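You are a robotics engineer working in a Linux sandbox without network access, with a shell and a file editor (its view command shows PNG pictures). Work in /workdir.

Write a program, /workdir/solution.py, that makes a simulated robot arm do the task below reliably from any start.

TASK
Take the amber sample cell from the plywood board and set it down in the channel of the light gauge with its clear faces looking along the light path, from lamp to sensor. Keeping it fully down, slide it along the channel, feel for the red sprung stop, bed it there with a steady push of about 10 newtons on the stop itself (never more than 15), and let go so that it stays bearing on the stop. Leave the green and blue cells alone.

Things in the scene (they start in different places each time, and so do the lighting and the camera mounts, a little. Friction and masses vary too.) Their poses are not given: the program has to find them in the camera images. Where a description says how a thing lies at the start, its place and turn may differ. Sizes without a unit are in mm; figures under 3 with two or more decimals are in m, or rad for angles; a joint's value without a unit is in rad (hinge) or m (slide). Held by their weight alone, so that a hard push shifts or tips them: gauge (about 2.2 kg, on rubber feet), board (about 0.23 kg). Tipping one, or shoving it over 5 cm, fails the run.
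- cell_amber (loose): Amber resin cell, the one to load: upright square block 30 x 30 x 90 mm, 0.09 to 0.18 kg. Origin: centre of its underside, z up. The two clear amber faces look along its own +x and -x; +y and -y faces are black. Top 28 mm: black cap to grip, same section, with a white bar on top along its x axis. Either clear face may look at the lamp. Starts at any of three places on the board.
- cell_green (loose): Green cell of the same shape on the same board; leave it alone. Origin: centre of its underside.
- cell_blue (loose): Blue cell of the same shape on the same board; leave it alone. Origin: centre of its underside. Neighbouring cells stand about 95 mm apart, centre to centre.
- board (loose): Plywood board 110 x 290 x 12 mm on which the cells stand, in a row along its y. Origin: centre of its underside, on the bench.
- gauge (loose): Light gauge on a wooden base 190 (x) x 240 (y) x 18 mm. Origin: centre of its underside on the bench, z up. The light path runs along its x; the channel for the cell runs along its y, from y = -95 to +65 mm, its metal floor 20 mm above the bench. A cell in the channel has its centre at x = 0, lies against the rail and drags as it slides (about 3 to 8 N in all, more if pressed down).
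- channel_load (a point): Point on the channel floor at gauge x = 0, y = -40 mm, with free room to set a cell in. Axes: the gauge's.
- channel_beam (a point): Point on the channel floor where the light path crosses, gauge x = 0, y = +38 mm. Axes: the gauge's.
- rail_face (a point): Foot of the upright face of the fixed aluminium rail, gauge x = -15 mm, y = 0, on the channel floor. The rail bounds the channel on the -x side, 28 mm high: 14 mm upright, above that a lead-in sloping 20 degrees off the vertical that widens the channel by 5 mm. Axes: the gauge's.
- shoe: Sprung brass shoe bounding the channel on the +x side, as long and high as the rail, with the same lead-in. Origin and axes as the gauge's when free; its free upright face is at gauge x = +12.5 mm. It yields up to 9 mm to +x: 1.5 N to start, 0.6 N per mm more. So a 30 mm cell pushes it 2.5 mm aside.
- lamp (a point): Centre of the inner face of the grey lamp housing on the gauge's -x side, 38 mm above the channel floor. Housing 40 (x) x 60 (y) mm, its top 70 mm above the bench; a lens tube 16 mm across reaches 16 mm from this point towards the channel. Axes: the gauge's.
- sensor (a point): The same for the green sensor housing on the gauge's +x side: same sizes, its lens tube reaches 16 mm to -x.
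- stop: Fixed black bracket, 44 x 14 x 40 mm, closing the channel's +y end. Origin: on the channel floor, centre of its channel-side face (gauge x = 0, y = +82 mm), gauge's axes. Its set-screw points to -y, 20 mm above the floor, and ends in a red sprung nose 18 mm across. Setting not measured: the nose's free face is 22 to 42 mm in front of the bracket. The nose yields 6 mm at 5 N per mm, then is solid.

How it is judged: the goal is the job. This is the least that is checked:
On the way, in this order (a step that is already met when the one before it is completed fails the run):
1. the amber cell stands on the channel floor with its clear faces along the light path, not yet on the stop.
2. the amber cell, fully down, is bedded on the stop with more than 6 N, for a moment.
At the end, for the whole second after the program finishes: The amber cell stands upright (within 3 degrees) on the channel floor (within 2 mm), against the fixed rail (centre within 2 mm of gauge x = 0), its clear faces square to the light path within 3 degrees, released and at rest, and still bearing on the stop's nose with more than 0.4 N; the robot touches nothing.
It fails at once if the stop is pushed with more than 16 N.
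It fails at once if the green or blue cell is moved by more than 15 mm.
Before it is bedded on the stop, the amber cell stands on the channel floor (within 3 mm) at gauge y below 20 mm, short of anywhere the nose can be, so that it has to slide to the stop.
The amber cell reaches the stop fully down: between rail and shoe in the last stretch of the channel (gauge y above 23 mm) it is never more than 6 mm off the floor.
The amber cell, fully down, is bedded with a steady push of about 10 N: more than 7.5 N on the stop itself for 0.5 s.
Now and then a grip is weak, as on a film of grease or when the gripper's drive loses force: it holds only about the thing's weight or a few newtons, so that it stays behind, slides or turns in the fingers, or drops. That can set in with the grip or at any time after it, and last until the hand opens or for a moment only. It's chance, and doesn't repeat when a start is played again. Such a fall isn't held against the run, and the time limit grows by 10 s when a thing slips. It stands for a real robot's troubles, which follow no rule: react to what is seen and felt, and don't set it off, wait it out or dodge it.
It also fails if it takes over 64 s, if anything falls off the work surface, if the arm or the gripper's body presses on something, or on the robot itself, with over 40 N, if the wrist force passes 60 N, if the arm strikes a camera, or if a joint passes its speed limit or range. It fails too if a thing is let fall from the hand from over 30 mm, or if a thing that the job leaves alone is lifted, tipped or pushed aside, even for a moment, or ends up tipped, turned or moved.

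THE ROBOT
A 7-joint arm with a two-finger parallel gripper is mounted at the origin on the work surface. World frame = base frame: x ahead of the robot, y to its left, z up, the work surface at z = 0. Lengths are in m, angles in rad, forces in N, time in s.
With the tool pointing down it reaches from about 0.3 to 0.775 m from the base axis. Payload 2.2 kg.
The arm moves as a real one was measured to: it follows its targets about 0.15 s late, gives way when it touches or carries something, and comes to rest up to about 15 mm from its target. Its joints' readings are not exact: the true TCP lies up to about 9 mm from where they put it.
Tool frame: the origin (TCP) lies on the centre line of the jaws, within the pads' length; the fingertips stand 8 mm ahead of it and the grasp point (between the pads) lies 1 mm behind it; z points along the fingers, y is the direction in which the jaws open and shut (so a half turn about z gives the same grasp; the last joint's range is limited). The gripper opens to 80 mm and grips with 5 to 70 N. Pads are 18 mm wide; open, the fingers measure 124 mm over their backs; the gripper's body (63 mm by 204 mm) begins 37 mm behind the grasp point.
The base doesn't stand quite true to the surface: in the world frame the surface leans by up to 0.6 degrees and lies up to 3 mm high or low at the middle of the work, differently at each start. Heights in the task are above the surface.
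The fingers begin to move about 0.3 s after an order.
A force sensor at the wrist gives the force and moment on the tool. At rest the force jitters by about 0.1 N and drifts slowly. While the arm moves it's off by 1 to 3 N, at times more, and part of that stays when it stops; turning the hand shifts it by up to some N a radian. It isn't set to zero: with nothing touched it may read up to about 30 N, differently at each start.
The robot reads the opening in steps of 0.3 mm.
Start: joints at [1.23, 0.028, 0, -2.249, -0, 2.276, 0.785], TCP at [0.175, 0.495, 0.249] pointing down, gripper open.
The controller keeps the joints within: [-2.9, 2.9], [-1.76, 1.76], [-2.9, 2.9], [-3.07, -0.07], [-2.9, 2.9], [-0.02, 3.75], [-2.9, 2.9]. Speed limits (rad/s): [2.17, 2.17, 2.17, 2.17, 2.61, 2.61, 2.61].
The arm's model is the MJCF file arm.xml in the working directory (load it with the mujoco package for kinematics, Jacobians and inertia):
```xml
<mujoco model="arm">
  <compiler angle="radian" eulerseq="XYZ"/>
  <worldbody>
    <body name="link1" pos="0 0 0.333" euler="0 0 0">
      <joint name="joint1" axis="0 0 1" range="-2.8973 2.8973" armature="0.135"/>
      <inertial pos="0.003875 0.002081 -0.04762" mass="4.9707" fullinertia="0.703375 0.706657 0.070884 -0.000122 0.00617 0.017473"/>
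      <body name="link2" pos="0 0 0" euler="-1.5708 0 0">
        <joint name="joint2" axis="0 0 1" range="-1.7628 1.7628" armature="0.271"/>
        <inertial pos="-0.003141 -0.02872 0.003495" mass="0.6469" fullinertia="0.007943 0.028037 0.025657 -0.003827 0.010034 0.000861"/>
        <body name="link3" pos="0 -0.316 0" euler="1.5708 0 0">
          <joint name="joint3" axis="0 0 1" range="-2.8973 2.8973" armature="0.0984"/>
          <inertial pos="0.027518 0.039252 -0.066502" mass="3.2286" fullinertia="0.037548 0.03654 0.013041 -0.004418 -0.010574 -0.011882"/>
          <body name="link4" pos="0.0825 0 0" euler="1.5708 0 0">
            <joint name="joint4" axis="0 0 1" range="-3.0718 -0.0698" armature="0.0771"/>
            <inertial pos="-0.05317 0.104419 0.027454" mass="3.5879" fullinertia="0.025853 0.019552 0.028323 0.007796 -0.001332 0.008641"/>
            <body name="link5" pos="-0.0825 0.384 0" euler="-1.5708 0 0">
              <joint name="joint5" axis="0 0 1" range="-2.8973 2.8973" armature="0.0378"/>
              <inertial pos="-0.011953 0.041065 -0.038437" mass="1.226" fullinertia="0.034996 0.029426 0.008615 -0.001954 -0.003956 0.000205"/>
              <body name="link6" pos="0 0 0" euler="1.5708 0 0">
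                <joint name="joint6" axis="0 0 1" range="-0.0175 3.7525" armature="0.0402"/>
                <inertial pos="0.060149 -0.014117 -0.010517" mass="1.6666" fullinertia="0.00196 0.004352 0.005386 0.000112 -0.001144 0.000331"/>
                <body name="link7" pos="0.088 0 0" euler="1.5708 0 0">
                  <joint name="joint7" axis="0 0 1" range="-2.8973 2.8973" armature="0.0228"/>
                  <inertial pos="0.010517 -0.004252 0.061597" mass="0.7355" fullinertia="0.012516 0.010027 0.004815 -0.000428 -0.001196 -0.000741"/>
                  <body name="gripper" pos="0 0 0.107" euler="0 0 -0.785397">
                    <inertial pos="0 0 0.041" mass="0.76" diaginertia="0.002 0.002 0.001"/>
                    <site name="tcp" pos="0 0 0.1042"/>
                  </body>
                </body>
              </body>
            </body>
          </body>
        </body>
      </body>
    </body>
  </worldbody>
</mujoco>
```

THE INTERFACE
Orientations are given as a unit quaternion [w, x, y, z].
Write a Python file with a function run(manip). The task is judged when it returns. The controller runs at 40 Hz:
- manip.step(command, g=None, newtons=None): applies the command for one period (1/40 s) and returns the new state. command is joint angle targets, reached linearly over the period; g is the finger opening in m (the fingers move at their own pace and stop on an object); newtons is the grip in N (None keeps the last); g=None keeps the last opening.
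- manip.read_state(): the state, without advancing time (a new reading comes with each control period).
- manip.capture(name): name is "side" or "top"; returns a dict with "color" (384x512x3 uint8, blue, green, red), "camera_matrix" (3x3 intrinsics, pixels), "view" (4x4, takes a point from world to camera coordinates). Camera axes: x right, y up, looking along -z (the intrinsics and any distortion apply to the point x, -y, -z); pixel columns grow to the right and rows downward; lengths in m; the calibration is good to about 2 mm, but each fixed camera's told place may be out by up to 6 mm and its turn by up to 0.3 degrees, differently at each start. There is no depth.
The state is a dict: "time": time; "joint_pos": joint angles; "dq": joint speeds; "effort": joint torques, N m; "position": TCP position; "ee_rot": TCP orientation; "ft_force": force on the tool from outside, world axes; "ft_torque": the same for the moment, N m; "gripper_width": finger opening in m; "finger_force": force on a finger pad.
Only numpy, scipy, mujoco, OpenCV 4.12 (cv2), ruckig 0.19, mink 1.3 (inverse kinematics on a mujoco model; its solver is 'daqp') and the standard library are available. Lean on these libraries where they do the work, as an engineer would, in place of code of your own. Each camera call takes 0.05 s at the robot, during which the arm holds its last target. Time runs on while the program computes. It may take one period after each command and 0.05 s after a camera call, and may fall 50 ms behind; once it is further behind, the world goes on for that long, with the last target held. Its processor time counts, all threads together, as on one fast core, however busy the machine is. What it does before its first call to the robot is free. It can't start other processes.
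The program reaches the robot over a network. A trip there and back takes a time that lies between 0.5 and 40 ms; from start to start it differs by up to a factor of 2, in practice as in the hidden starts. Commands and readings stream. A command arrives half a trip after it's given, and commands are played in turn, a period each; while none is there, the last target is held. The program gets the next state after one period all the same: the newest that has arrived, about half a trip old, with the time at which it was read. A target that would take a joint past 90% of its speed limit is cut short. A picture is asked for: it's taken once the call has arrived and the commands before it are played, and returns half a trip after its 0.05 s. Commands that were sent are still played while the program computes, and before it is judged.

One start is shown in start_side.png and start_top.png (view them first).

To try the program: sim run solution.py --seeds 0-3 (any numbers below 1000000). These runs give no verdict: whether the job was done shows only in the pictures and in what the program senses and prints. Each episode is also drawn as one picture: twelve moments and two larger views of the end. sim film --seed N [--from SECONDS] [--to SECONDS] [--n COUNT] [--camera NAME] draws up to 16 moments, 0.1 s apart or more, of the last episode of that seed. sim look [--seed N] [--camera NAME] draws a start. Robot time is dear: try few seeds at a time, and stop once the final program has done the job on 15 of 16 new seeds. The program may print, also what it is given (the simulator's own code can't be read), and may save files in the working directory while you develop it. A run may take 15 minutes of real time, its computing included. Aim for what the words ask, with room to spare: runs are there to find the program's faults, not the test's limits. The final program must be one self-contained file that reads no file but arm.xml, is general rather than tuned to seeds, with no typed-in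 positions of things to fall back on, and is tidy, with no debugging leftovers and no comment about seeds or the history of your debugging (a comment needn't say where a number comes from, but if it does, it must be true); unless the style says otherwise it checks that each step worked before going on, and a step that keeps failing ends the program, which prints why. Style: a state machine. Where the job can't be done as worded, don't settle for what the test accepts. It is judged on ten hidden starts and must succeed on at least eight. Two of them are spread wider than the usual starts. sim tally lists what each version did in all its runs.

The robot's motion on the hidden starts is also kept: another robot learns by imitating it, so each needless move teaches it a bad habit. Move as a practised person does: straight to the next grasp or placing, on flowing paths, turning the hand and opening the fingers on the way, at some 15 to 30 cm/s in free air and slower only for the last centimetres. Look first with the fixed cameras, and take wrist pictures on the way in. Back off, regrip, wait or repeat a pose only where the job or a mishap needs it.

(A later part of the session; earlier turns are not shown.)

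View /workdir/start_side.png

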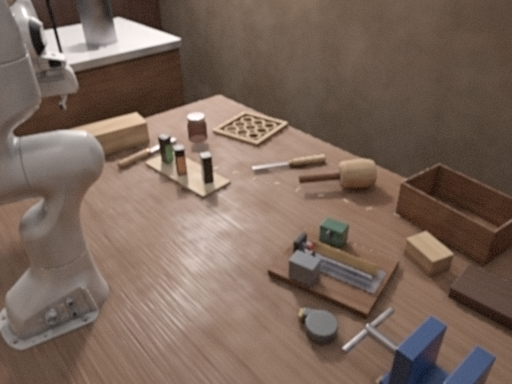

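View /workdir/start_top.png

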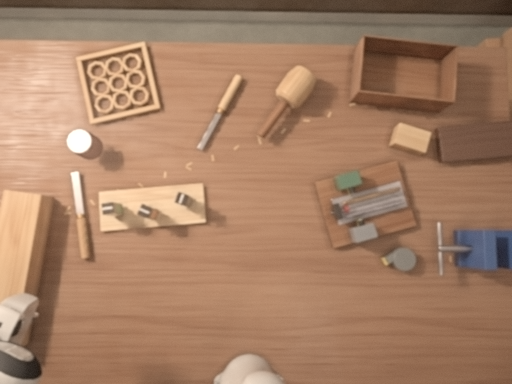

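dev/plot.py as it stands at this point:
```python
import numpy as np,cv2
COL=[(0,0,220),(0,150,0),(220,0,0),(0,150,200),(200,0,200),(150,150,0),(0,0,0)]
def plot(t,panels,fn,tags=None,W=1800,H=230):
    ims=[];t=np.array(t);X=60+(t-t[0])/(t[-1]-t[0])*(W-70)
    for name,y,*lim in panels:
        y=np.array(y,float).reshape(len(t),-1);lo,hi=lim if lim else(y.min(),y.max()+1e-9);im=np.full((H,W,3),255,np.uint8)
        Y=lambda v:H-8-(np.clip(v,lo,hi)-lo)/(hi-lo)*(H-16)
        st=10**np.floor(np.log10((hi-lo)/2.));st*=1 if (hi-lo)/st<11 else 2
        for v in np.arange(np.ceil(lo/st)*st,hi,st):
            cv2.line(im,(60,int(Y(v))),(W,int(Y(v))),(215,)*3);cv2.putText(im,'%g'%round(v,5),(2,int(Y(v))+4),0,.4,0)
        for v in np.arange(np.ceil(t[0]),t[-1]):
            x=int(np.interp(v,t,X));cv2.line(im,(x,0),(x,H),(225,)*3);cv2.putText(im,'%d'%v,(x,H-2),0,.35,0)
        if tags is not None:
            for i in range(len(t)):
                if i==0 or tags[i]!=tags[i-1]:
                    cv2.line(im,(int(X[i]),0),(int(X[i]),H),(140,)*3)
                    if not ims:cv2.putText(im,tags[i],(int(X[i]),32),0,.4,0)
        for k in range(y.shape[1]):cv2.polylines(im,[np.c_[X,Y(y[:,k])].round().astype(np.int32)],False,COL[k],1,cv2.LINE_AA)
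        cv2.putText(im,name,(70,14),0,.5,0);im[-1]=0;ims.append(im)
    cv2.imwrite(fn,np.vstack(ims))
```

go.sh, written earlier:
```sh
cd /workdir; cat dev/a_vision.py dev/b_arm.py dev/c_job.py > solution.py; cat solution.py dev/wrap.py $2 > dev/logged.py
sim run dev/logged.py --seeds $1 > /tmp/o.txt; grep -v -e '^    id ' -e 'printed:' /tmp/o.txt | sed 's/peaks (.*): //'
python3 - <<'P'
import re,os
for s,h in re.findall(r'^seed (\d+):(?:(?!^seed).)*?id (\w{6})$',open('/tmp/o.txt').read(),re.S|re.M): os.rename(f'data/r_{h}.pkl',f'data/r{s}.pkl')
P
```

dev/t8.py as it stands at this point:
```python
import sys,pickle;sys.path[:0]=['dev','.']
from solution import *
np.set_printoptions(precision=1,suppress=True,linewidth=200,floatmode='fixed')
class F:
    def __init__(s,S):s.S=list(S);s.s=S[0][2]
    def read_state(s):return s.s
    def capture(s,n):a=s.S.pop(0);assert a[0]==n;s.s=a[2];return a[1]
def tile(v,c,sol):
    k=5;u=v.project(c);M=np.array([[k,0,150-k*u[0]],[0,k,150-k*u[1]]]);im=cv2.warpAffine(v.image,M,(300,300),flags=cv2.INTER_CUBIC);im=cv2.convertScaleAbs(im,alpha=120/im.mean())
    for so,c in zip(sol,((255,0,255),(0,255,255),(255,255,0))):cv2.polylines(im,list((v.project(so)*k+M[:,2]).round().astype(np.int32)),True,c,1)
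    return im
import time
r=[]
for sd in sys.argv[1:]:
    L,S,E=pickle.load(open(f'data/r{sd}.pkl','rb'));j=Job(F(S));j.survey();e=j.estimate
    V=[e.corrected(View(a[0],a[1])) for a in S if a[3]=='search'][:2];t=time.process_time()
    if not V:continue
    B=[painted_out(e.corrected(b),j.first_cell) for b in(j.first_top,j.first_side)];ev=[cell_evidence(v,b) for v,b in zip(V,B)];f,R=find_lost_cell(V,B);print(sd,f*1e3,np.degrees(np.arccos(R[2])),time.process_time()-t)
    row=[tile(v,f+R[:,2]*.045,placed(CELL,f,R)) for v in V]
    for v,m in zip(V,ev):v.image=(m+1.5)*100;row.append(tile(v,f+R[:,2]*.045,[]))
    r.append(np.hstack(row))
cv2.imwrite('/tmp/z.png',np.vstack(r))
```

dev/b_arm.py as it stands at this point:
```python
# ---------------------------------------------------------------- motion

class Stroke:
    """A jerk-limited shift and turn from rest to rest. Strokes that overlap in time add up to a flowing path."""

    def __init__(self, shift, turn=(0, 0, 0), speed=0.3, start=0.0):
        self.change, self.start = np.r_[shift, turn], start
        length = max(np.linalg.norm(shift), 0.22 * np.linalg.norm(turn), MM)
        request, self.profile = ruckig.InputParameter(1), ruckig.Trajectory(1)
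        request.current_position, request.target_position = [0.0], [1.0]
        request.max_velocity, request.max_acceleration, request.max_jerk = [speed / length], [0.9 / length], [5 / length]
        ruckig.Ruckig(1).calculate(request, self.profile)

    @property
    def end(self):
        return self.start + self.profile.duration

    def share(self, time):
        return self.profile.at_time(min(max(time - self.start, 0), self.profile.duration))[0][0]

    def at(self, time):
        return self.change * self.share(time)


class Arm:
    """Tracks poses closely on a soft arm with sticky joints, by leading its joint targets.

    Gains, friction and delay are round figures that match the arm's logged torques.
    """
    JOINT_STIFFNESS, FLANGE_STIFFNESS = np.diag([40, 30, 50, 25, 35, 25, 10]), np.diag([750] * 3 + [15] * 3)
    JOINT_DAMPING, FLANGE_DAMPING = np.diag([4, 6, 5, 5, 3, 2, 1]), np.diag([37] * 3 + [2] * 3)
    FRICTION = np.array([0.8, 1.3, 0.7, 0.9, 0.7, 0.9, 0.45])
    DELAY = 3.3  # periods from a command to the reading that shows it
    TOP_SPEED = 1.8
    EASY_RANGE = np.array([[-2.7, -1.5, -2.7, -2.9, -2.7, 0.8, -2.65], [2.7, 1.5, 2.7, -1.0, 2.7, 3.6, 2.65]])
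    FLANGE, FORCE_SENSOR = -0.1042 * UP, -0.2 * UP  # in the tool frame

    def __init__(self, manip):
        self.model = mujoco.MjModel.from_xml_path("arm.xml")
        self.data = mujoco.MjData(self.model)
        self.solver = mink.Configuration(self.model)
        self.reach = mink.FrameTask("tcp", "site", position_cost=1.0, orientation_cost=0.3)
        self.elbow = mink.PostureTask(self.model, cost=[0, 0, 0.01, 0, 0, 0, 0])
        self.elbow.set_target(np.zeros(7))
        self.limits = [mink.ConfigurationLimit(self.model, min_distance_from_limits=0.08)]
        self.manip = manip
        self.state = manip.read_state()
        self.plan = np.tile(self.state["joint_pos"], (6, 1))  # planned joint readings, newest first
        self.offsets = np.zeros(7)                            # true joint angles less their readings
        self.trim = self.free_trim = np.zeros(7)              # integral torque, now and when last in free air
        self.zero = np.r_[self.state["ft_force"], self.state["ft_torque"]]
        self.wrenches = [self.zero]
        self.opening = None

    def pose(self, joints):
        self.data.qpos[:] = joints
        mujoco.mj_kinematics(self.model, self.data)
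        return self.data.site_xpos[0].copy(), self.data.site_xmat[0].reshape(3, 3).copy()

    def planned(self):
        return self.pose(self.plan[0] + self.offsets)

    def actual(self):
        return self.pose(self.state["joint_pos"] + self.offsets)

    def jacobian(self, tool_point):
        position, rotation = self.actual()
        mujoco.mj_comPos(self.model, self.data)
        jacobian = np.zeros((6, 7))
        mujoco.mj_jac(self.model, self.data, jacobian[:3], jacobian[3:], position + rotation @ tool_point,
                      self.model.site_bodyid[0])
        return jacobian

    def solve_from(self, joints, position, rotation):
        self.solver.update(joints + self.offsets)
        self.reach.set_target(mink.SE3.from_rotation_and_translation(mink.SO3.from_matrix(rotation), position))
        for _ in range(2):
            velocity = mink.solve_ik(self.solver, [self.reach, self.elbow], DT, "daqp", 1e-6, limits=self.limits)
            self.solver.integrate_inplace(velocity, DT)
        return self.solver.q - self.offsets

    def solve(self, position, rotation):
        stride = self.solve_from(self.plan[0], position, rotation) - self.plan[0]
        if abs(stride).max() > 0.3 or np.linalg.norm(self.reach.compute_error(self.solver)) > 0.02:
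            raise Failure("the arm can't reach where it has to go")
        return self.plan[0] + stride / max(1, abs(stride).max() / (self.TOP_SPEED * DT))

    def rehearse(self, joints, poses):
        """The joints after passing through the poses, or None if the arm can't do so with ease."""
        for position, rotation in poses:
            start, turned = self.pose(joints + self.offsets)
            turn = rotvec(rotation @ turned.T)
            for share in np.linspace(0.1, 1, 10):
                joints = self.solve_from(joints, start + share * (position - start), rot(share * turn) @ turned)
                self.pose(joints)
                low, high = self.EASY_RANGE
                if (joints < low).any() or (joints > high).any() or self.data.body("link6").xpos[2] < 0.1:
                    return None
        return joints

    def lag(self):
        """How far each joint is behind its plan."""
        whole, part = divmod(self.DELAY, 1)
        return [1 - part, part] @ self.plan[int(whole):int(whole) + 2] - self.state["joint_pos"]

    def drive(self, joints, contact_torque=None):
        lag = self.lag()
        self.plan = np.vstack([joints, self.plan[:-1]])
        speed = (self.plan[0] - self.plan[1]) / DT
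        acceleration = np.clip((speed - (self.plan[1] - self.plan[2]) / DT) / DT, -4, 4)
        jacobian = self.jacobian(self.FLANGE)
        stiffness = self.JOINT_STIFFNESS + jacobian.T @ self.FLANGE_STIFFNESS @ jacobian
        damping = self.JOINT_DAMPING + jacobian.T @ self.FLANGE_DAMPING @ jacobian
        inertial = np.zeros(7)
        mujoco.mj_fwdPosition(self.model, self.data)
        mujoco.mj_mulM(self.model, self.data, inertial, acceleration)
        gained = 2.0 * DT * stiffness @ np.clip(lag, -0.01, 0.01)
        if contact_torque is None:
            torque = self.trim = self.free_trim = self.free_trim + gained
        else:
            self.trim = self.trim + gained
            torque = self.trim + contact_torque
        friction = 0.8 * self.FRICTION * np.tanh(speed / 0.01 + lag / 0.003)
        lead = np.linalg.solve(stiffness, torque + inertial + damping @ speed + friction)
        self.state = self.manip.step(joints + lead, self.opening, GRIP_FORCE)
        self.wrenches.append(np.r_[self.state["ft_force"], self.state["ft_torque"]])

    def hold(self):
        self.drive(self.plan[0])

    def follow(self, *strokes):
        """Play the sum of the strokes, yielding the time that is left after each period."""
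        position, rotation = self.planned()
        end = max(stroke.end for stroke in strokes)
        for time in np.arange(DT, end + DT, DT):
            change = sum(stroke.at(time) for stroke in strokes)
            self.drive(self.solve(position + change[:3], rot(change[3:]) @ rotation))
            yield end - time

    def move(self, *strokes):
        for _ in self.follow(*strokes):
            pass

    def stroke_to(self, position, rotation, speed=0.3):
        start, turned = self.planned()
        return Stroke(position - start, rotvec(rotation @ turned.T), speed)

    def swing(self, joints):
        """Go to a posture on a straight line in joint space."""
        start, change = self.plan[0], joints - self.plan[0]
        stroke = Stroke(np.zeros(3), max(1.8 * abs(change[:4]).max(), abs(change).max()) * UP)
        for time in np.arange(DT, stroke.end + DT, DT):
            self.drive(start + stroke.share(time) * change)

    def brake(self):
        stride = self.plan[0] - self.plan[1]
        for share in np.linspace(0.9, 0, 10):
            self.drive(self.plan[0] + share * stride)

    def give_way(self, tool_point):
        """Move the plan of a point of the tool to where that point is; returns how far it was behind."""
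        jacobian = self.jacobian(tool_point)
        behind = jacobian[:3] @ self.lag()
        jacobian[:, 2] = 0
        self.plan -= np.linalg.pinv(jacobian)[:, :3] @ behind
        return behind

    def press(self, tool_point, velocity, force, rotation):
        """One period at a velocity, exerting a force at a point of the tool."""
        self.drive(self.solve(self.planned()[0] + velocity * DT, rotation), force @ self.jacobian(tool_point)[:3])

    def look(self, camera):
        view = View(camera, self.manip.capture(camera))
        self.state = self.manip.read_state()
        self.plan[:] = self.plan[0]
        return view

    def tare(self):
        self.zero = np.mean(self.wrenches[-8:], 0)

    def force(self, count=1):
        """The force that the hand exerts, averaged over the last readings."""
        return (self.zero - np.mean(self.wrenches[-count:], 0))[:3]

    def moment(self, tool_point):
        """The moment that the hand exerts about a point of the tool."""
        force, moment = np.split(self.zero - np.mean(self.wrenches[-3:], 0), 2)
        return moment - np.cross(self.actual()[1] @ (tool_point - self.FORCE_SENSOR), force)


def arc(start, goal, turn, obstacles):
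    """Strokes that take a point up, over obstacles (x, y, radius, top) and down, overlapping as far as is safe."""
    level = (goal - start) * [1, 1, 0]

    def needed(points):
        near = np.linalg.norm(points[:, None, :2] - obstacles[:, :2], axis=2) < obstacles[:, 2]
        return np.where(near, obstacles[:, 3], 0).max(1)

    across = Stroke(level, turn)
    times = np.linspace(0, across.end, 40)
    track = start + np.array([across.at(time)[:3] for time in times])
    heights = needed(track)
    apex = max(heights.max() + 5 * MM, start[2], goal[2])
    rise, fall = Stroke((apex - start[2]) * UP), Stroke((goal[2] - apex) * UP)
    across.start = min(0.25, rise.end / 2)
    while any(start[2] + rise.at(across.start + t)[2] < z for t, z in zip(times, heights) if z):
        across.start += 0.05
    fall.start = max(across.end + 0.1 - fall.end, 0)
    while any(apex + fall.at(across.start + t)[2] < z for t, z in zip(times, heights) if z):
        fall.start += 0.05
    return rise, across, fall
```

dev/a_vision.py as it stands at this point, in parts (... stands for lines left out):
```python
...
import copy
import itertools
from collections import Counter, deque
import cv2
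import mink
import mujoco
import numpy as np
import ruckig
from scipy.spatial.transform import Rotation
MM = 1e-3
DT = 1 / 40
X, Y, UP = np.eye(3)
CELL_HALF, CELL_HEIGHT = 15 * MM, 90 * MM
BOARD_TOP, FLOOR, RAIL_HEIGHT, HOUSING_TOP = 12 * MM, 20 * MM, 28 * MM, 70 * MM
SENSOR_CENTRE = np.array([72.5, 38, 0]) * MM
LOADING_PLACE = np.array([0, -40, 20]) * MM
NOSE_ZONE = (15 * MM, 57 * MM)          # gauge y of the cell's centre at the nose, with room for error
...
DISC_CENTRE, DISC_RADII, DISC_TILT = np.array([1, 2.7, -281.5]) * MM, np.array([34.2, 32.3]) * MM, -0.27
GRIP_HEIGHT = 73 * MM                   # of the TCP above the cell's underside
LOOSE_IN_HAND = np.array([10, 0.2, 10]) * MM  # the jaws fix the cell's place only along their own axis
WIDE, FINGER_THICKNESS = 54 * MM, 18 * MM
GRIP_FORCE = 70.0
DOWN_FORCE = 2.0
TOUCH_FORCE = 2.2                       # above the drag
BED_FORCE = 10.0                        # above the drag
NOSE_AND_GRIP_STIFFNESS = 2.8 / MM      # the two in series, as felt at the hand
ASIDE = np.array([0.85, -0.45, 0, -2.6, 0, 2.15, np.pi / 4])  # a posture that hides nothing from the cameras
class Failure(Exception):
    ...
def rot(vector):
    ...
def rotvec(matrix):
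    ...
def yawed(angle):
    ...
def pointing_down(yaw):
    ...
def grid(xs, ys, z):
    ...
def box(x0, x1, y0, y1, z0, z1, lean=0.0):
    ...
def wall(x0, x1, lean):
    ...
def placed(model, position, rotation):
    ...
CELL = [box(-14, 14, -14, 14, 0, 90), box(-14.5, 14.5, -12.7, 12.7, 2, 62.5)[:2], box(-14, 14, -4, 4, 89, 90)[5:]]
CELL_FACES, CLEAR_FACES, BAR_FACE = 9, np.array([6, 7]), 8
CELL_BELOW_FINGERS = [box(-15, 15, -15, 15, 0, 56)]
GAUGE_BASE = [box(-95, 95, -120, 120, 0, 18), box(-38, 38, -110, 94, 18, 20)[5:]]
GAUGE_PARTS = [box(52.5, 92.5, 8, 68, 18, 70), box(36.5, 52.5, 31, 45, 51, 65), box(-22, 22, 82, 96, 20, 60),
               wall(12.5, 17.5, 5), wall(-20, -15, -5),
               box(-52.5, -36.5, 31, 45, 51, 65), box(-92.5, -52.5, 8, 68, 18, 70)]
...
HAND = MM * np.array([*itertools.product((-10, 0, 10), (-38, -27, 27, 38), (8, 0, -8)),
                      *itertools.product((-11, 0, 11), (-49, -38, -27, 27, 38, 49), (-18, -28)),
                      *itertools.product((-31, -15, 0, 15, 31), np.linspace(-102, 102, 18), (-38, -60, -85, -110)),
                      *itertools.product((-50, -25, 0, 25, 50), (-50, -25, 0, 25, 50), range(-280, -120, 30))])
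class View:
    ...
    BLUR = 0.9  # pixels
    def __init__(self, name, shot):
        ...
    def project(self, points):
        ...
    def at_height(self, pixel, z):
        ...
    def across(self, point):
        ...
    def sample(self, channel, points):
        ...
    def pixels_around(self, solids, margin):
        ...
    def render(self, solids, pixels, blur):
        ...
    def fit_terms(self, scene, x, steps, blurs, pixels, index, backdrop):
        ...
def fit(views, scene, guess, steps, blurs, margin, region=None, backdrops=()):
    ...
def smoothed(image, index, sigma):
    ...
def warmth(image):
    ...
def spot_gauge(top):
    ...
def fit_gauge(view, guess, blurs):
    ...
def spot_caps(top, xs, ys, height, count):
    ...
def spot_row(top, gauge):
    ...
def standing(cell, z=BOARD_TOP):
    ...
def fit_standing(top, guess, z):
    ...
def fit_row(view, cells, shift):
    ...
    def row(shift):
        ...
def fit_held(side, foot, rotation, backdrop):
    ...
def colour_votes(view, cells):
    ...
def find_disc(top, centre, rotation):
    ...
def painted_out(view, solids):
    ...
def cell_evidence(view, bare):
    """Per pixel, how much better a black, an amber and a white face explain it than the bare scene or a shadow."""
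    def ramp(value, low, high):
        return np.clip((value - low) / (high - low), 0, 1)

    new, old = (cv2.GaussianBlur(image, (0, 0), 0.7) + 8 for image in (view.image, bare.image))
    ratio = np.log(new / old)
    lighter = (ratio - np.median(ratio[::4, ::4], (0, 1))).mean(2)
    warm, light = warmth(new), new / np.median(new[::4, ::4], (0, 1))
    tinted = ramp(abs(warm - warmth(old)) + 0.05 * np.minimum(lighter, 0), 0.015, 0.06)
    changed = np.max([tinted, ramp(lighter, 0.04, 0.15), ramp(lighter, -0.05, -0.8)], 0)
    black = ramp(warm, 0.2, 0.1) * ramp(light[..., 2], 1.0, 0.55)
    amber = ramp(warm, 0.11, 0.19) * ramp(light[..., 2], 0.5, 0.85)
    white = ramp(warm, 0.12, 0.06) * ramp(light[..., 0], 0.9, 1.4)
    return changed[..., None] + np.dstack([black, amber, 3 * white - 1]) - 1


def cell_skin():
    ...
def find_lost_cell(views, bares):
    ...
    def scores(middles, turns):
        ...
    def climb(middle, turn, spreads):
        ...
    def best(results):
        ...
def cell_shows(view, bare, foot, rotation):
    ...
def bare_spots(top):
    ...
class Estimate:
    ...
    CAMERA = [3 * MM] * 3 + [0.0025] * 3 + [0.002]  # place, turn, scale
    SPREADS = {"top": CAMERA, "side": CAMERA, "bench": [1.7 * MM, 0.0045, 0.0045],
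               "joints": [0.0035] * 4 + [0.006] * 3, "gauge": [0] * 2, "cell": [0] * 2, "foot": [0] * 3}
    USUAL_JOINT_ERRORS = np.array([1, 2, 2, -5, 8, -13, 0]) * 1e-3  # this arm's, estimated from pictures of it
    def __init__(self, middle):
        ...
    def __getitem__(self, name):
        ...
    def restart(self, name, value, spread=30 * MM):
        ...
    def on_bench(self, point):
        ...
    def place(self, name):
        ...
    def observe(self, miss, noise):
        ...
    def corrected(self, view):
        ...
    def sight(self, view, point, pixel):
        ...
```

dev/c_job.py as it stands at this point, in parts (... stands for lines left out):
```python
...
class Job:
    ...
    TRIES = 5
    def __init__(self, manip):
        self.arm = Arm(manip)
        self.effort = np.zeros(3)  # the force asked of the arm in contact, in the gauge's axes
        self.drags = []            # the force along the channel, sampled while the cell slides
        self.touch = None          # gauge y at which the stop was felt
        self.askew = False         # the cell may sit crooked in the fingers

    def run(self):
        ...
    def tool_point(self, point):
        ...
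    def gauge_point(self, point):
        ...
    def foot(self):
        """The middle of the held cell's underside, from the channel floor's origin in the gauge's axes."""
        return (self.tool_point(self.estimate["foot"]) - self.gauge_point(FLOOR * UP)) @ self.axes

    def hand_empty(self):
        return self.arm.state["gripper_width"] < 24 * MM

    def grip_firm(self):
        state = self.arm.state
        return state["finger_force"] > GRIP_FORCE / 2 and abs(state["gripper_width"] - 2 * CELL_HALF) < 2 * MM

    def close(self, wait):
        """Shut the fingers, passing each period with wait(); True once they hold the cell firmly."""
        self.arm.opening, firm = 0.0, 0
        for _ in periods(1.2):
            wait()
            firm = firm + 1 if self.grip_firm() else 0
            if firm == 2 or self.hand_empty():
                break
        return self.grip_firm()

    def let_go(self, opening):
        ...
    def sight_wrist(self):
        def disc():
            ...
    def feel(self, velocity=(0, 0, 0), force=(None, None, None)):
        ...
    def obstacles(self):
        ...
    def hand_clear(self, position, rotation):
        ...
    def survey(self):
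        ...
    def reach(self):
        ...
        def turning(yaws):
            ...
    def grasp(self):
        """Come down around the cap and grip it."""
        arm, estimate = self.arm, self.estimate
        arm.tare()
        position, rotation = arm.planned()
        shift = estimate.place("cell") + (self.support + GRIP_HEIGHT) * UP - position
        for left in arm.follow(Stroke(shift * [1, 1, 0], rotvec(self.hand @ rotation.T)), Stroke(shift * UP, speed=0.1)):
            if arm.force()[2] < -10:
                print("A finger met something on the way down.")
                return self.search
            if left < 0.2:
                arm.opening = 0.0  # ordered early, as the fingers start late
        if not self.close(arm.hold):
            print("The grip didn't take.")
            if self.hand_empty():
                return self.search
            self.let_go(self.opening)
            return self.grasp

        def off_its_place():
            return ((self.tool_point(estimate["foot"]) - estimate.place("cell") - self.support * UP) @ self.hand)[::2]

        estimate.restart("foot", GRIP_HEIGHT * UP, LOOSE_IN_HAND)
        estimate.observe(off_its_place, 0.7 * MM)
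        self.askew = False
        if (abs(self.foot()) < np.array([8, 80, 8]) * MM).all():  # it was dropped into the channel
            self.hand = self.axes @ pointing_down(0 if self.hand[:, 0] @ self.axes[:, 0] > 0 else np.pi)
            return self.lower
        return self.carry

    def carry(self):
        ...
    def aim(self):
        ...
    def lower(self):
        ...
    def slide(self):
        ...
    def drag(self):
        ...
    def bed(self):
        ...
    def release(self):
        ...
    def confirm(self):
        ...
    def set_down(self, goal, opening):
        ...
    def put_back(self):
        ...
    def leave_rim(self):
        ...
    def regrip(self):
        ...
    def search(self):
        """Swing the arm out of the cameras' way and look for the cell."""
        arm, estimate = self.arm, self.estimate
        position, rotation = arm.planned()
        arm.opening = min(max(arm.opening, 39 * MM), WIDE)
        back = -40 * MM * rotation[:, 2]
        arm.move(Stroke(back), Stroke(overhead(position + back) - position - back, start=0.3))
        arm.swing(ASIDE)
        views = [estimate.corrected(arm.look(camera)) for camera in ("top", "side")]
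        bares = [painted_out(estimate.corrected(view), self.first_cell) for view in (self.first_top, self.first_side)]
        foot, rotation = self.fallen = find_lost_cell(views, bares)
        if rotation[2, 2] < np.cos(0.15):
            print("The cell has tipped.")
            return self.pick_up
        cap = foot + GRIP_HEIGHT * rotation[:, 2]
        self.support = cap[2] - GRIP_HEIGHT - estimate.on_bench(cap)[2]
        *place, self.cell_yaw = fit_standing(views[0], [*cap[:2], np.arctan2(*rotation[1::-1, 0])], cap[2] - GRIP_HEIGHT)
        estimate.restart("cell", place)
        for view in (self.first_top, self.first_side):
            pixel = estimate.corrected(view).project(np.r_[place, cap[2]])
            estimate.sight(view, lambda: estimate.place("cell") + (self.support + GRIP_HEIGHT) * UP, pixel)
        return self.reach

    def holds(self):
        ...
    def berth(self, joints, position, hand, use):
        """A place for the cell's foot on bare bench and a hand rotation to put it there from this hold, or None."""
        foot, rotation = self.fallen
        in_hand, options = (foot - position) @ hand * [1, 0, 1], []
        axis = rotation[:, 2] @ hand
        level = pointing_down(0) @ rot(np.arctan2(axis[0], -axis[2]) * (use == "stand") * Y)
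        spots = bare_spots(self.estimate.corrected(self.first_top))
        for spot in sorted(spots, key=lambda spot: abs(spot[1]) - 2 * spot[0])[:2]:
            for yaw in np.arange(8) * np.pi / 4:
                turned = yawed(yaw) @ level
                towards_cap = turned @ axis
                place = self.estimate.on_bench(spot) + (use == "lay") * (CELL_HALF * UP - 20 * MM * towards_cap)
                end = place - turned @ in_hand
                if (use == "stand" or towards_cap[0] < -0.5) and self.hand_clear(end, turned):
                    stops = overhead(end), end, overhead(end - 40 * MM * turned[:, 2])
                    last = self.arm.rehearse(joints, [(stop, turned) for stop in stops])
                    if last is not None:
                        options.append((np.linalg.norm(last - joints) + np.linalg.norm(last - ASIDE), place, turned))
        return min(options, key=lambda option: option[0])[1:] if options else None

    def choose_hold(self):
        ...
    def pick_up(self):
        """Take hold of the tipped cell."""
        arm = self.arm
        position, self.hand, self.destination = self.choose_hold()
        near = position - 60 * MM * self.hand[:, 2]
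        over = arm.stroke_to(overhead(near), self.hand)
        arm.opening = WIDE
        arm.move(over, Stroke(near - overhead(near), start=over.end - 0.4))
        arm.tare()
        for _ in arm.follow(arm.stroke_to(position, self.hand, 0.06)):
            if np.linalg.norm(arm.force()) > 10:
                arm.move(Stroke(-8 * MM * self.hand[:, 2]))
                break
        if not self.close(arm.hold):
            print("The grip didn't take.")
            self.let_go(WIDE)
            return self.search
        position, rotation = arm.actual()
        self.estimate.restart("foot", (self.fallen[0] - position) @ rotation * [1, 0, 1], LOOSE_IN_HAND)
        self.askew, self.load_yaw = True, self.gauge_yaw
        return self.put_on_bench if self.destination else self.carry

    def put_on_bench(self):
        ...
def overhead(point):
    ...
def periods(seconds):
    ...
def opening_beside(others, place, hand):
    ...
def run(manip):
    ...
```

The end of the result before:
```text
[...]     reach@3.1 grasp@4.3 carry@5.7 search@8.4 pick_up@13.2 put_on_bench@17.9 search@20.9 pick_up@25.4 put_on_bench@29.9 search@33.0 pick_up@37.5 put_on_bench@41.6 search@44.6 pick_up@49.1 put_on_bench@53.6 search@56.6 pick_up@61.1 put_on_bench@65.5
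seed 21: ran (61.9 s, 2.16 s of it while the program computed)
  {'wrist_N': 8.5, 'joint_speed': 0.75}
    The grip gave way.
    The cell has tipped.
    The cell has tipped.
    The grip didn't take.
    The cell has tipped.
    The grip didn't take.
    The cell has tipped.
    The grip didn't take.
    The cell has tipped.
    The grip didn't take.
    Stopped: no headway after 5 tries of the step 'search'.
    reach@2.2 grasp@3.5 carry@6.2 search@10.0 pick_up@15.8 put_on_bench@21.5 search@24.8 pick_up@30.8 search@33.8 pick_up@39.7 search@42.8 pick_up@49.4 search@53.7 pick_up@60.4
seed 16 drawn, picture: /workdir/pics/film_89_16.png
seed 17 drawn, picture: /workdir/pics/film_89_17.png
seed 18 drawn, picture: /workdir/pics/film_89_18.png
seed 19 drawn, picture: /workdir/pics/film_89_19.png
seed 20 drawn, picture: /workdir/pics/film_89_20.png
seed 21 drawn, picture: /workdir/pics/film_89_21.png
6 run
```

```bash
cd /workdir; sed -n '1,/return im/p' dev/t8.py | sed 's/k=5;/k=4;/; s/150-k/100-k/g; s/(300,300)/(200,200)/' > dev/t9.py; cat >> dev/t9.py <<'E'
import time
r=[]
for sd in sys.argv[1:]:
    L,S,E=pickle.load(open(f'data/r{sd}.pkl','rb'));j=Job(F(S));j.survey();e=j.estimate
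    A=[e.corrected(View(a[0],a[1])) for a in S if a[3]=='search'];row=[];raw=[]
    B=[painted_out(e.corrected(b),j.first_cell) for b in(j.first_top,j.first_side)]
    print(sd,'spots',len(bare_spots(j.first_top)))
    for k in range(0,min(len(A),8),2):
        V=A[k:k+2]
        try:f,R=j.fallen=find_lost_cell(V,B)
        except Failure as x:print(x);continue
        print('  ',f*1e3,'axis',R[:,2]*10,np.degrees(np.arccos(R[2])),end=' ');j.arm.plan[:]=ASIDE;t=time.process_time()
        try:p,h,b=j.choose_hold();print('lean %.0f slant %.0f'%tuple(np.degrees(np.arccos([-h[:,2]@R[:,2],-h[2,2]]))),b and (b[0]*1e3,b[1][:,2]),'%.2f'%(time.process_time()-t))
        except Failure as x:print(x)
        row+=[tile(v,f+R[:,2]*.045,placed(CELL,f,R)) for v in V];raw+=[tile(v,f+R[:,2]*.045,[]) for v in V]
    for w in(row,raw):
        if w:r.append(np.hstack(w+[w[0]*0]*(8-len(w))))
cv2.imwrite('/tmp/z.png',np.vstack(r))
E
OMP_NUM_THREADS=1 OPENBLAS_NUM_THREADS=1 python3 dev/t9.py 16 19 20 21
```

View /tmp/z.png

```text
16 spots 10
   [ 578.1 -320.2   55.5] axis [ -0.7 -10.0  -0.6] [81.0  9.7 93.7] lean 65 slant 30 (array([ 377.6, -159.7,    0.6]), array([-0.9,  0.0, -0.4])) 0.11
   [ 370.5 -172.3   -0.0] axis [1.0 1.4 9.9] [82.9 96.5  9.7] lean nan slant 10 None 0.03
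19 spots 16
   [514.1 -80.1  15.6] axis [-2.7 -9.6  0.3] [ 82.9 172.7  88.6] lean 65 slant 25 (array([410.0,   0.0,  -0.0]), array([ 0.6,  0.6, -0.4])) 0.07
   [356.9  50.6  15.0] axis [ 7.5 -6.6  0.3] [83.7  6.5 88.4] lean 65 slant 24 (array([410.0,   0.0,  -0.0]), array([-0.0, -0.9, -0.4])) 0.07
20 spots 10
   [488.2 -79.1  17.2] axis [-9.8  1.6 -0.6] [175.3  93.2  93.4] lean 90 slant 12 (array([430.0,   0.0,  15.0]), array([ 0.0,  0.0, -1.0])) 0.10
   [430.4   1.0  11.7] axis [-10.0  -0.4   0.1] [ 0.7 90.1 89.3] lean 90 slant 1 (array([430.0,  -0.0,  15.0]), array([ 0.0,  0.0, -1.0])) 0.13
   [432.7  -0.9  12.2] axis [-10.0  -0.3   0.1] [177.1  87.1  89.7] lean 90 slant 3 (array([424.1, -14.1,  15.0]), array([ 0.0,  0.0, -1.0])) 0.11
   [431.1  -1.9  11.1] axis [-10.0  -0.2   0.2] [ 3.4 93.2 88.8] lean 90 slant 3 (array([430.0,  -0.0,  15.0]), array([ 0.0,  0.0, -1.0])) 0.11
21 spots 20
   [ 643.9 -225.0   41.0] axis [ 8.7 -4.8 -1.2] [91.3  7.1 97.0] lean 90 slant 7 (array([ 453.6, -121.8,   14.0]), array([ 0.0,  0.0, -1.0])) 0.18
   [ 401.0 -146.2   19.2] axis [7.1 7.1 0.1] [93.0  3.1 89.6] lean 65 slant 30 (array([408.0, -40.9,  -0.8]), array([ 0.0,  0.9, -0.4])) 0.10
   [ 401.6 -145.9   18.7] axis [7.3 6.8 0.0] [92.9  2.9 89.8] lean 65 slant 30 (array([408.0, -40.9,  -0.8]), array([ 0.0,  0.9, -0.4])) 0.09
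   [ 402.4 -146.6   18.7] axis [7.5 6.6 0.1] [93.7  3.8 89.7] lean 65 slant 30 (array([ 439.5, -135.9,   -1.0]), array([ 0.6, -0.6, -0.4])) 0.07
/workdir/dev/t9.py:24: RuntimeWarning: invalid value encountered in arccos
  try:p,h,b=j.choose_hold();print('lean %.0f slant %.0f'%tuple(np.degrees(np.arccos([-h[:,2]@R[:,2],-h[2,2]]))),b and (b[0]*1e3,b[1][:,2]),'%.2f'%(time.process_time()-t))
```

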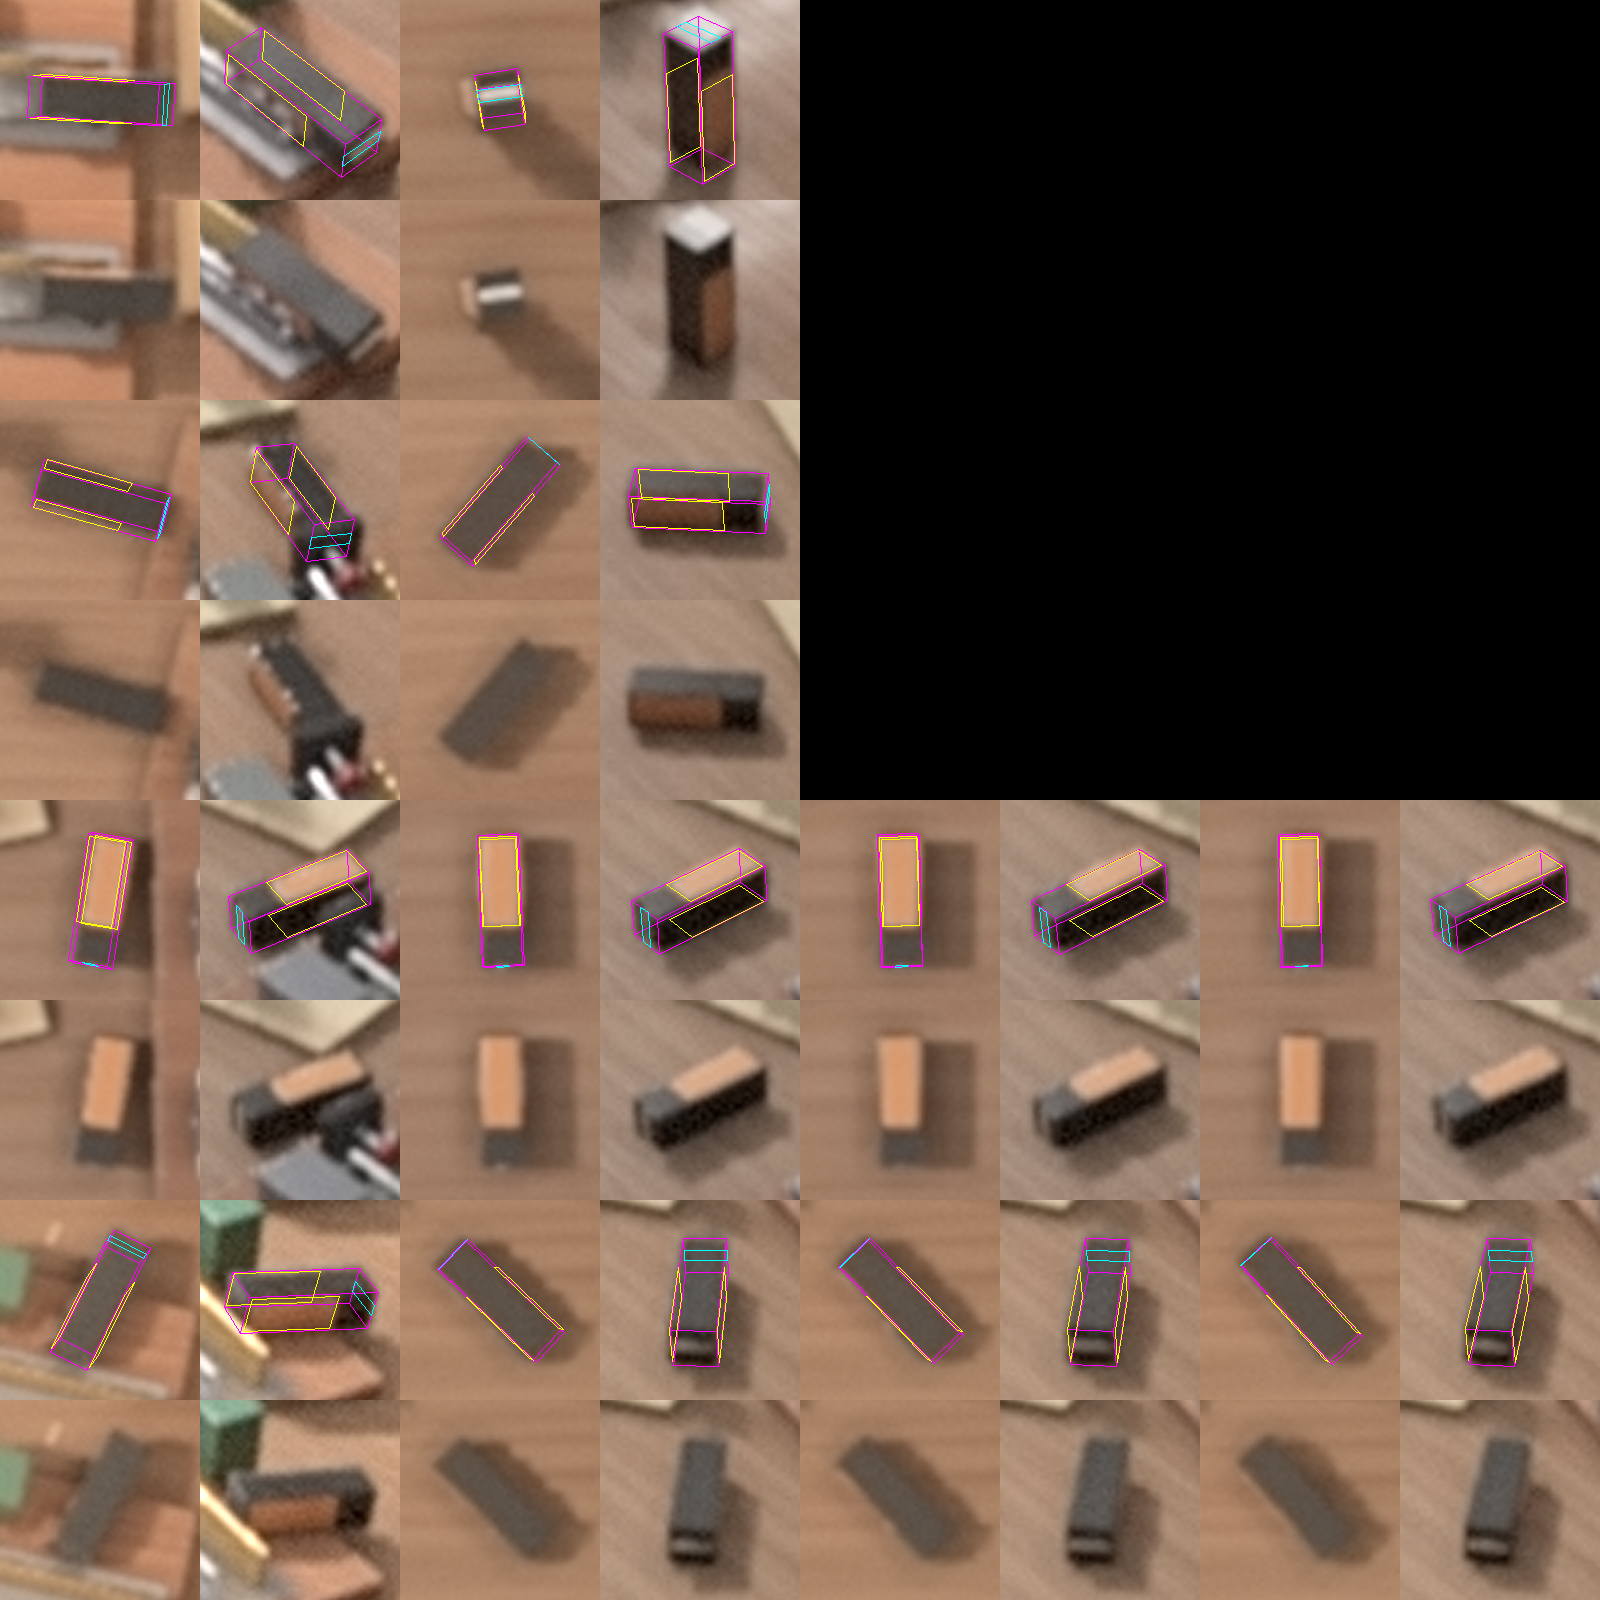

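```bash
cd /workdir; python3 - <<'E'
import sys,pickle;sys.path[:0]=['dev','.']
from plot import *
T=[]
for sd,a,b in((19,9,24),(21,24,35)):
    L,S,E=pickle.load(open(f'data/r{sd}.pkl','rb'));L=[l for l in L if a<l['time']<b];g=lambda k:np.array([l[k] for l in L])
    plot(g('time'),[('q',g('joint_pos')),('felt',g('felt')),('z,w',np.c_[g('position')[:,2],g('gripper_width')]*1e3,0,120)],'/tmp/z.png',g('tag'),H=200,W=1400);T.append(cv2.imread('/tmp/z.png'))
cv2.imwrite('/tmp/z.png',np.vstack(T))
E
sim film --seed 19 --from 17 --to 20 --n 8
```

View /tmp/z.png

```text
picture: /workdir/pics/part_0_19.png
```

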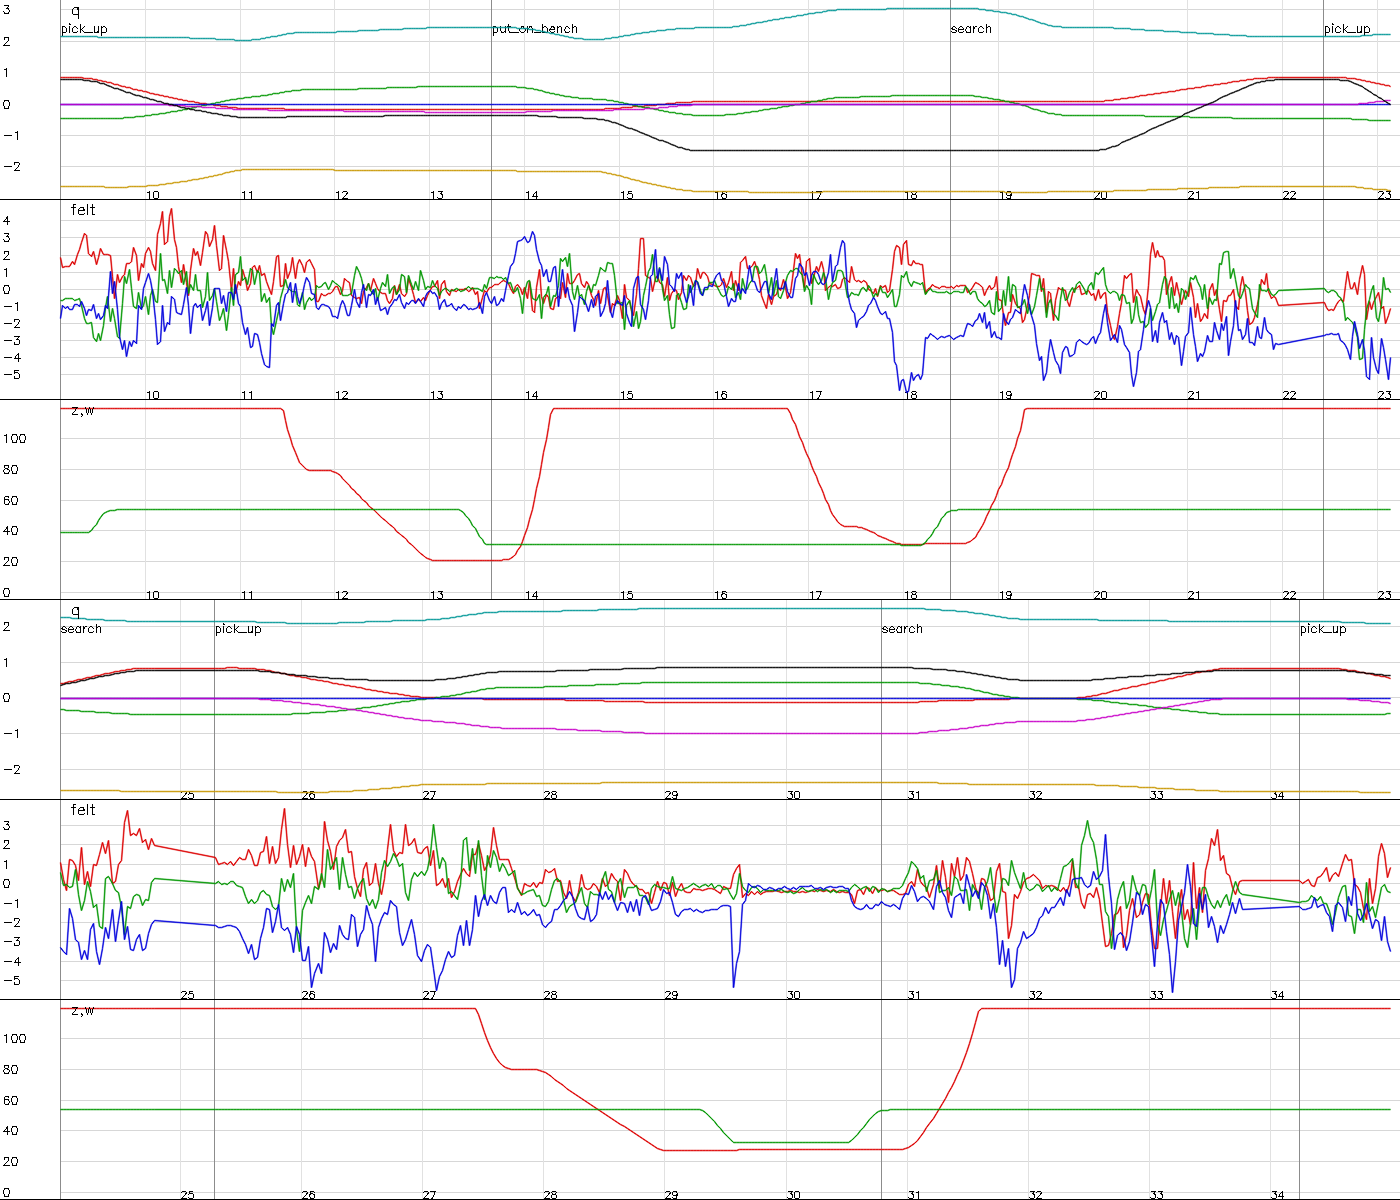

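```bash
cd /workdir; python3 - <<'E'
def sub(s,a,b):
    assert a in s,a
    return s.replace(a,b)
s=open('dev/b_arm.py').read()
a=s.index("    def solve(self");b=s.index("    def rehearse(")
s=s[:a]+'''    def solve(self, position, rotation):
        joints = self.solve_from(self.plan[0], position, rotation)
        if abs(joints - self.plan[0]).max() > 0.3 or np.linalg.norm(self.reach.compute_error(self.solver)) > 0.02:
            raise Failure("the arm can't reach where it has to go")
        return joints

'''+s[b:]
a=s.index("    def follow(");b=s.index("    def move(")
s=s[:a]+'''    def follow(self, *strokes):
        """Play the sum of the strokes, slower if a joint needs it, yielding the time left after each period."""
        position, rotation = self.planned()
        time, end = 0.0, max(stroke.end for stroke in strokes)
        while time < end:
            change = sum(stroke.at(time + DT) for stroke in strokes)
            stride = self.solve(position + change[:3], rot(change[3:]) @ rotation) - self.plan[0]
            excess = max(1, abs(stride).max() / (self.TOP_SPEED * DT))
            self.drive(self.plan[0] + stride / excess)
            time += DT / excess
            yield end - time

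'''+s[b:]
open('dev/b_arm.py','w').write(s)
s=open('dev/a_vision.py').read()
s=sub(s,'''    white = ramp(warm, 0.12, 0.06) * ramp(light[..., 0], 0.9, 1.4)
''','''    white = ramp(cv2.morphologyEx(np.log(new[..., 0]), cv2.MORPH_TOPHAT, np.ones((6, 6))), 0.05, 0.3)
''').replace("3 * white - 1","4 * white").replace("np.ones((6, 6))","np.ones((7, 7))")
open('dev/a_vision.py','w').write(s)
s=open('dev/c_job.py').read()
s=sub(s,"towards_cap[0] < -0.5","abs(towards_cap[0]) < 0.5")
s=sub(s,"    def grip_firm(self):","    def grip_firm(self, slack=2 * MM):")
s=sub(s,"- 2 * CELL_HALF) < 2 * MM","- 2 * CELL_HALF) < slack")
s=sub(s,"def close(self, wait):","def close(self, wait, slack=2 * MM):")
s=sub(s,"firm + 1 if self.grip_firm() else","firm + 1 if self.grip_firm(slack) else")
s=sub(s,"        return self.grip_firm()\n","        return self.grip_firm(slack)\n")
s=sub(s,'''        if not self.close(arm.hold):
            print("The grip didn't take.")
            self.let_go(WIDE)''','''        if not self.close(arm.hold, 6 * MM):
            print("The grip didn't take.")
            self.let_go(WIDE)''')
s=sub(s,"        self.askew = False\n        if (abs","        if (abs")
s=sub(s,"        if rotation[2, 2] < np.cos(0.15):","        self.askew = rotation[2, 2] < np.cos(0.07)\n        if rotation[2, 2] < np.cos(0.25):")
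s=sub(s,"        self.askew, self.load_yaw = True, self.gauge_yaw\n","        self.load_yaw = self.gauge_yaw\n")
open('dev/c_job.py','w').write(s)
E
bash dev/go.sh 19-26 dev/f_drop.py | grep -v drawn
```

```text
seed 19: ran (23.52 s, 0.95 s of it while the program computed)
  {'wrist_N': 9.68, 'joint_speed': 0.71}
    The grip gave way.
    The cell has tipped.
    Stopped: the amber cell is lost and can't be seen.
    reach@2.9 grasp@4.2 carry@5.8 search@8.7 pick_up@13.8 put_on_bench@19.2 search@21.7
seed 20: ran (37.26 s, 1.29 s of it while the program computed)
  {'wrist_N': 10.28, 'joint_speed': 0.73}
    The grip gave way.
    The cell has tipped.
    The cell has tipped.
    Stopped: the amber cell is lost and can't be seen.
    reach@3.1 grasp@4.3 carry@5.7 search@8.4 pick_up@13.2 put_on_bench@18.7 search@21.7 pick_up@26.2 put_on_bench@31.7 search@35.5
seed 21: ran (12.33 s, 1.1 s of it while the program computed)
  {'wrist_N': 2.97, 'joint_speed': 0.57}
    The grip gave way.
    The cell has tipped.
    Stopped: the cell lies where the hand can't take it.
    reach@2.3 grasp@3.6 carry@6.3 search@10.1
seed 22: ran (52.38 s, 2.29 s of it while the program computed)
  {'wrist_N': 2.59, 'joint_speed': 0.57}
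    The grip gave way.
    The cell has tipped.
    The grip didn't take.
    The cell has tipped.
    The grip didn't take.
    The cell has tipped.
    The grip didn't take.
    The cell has tipped.
    The grip didn't take.
    The cell has tipped.
    The grip didn't take.
    Stopped: no headway after 5 tries of the step 'search'.
    reach@2.5 grasp@3.7 carry@5.6 search@8.2 pick_up@14.0 search@17.6 pick_up@23.3 search@26.8 pick_up@32.5 search@36.1 pick_up@41.7 search@45.2 pick_up@50.9
seed 23: ran (24.07 s, 0.55 s of it while the program computed)
  {'wrist_N': 15.46, 'joint_speed': 0.38}
    The grip gave way.
    Bedded with 10.4 N on top of 5.2 N of drag.
    Done: the cell stands at the stop.
    reach@2.7 grasp@4.0 carry@5.7 search@8.6 reach@11.1 grasp@12.6 carry@14.2 aim@14.8 lower@16.1[1.1, -39.5, 2.0] slide@19.3[1.7, 33.4, 1.9] bed@20.7 release@22.6
seed 24: ran (10.88 s, 0.51 s of it while the program computed)
  {'wrist_N': 3.24, 'joint_speed': 0.37}
    The grip gave way.
    The cell has tipped.
    Stopped: the cell lies where the hand can't take it.
    reach@2.4 grasp@3.6 carry@6.1 search@9.1
seed 25: ran (8.88 s, 0.47 s of it while the program computed)
  {'wrist_N': 3.5, 'joint_speed': 0.37}
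    The grip gave way.
    Stopped: the amber cell is lost and can't be seen.
    reach@2.0 grasp@3.2 carry@4.9 search@7.2
seed 26: ran (54.53 s, 2.08 s of it while the program computed)
  {'wrist_N': 19.95, 'joint_speed': 0.77}
    The grip gave way.
    The cell has tipped.
    The cell has tipped.
    The grip didn't take.
    The cell has tipped.
    The grip didn't take.
    The cell has tipped.
    The grip didn't take.
    The cell has tipped.
    The grip didn't take.
    Stopped: no headway after 5 tries of the step 'search'.
    reach@2.8 grasp@4.1 carry@5.3 search@7.9 pick_up@13.1 put_on_bench@18.7 search@21.3 pick_up@27.3 search@30.2 pick_up@36.1 search@39.0 pick_up@45.1 search@47.9 pick_up@53.0
8 run
```

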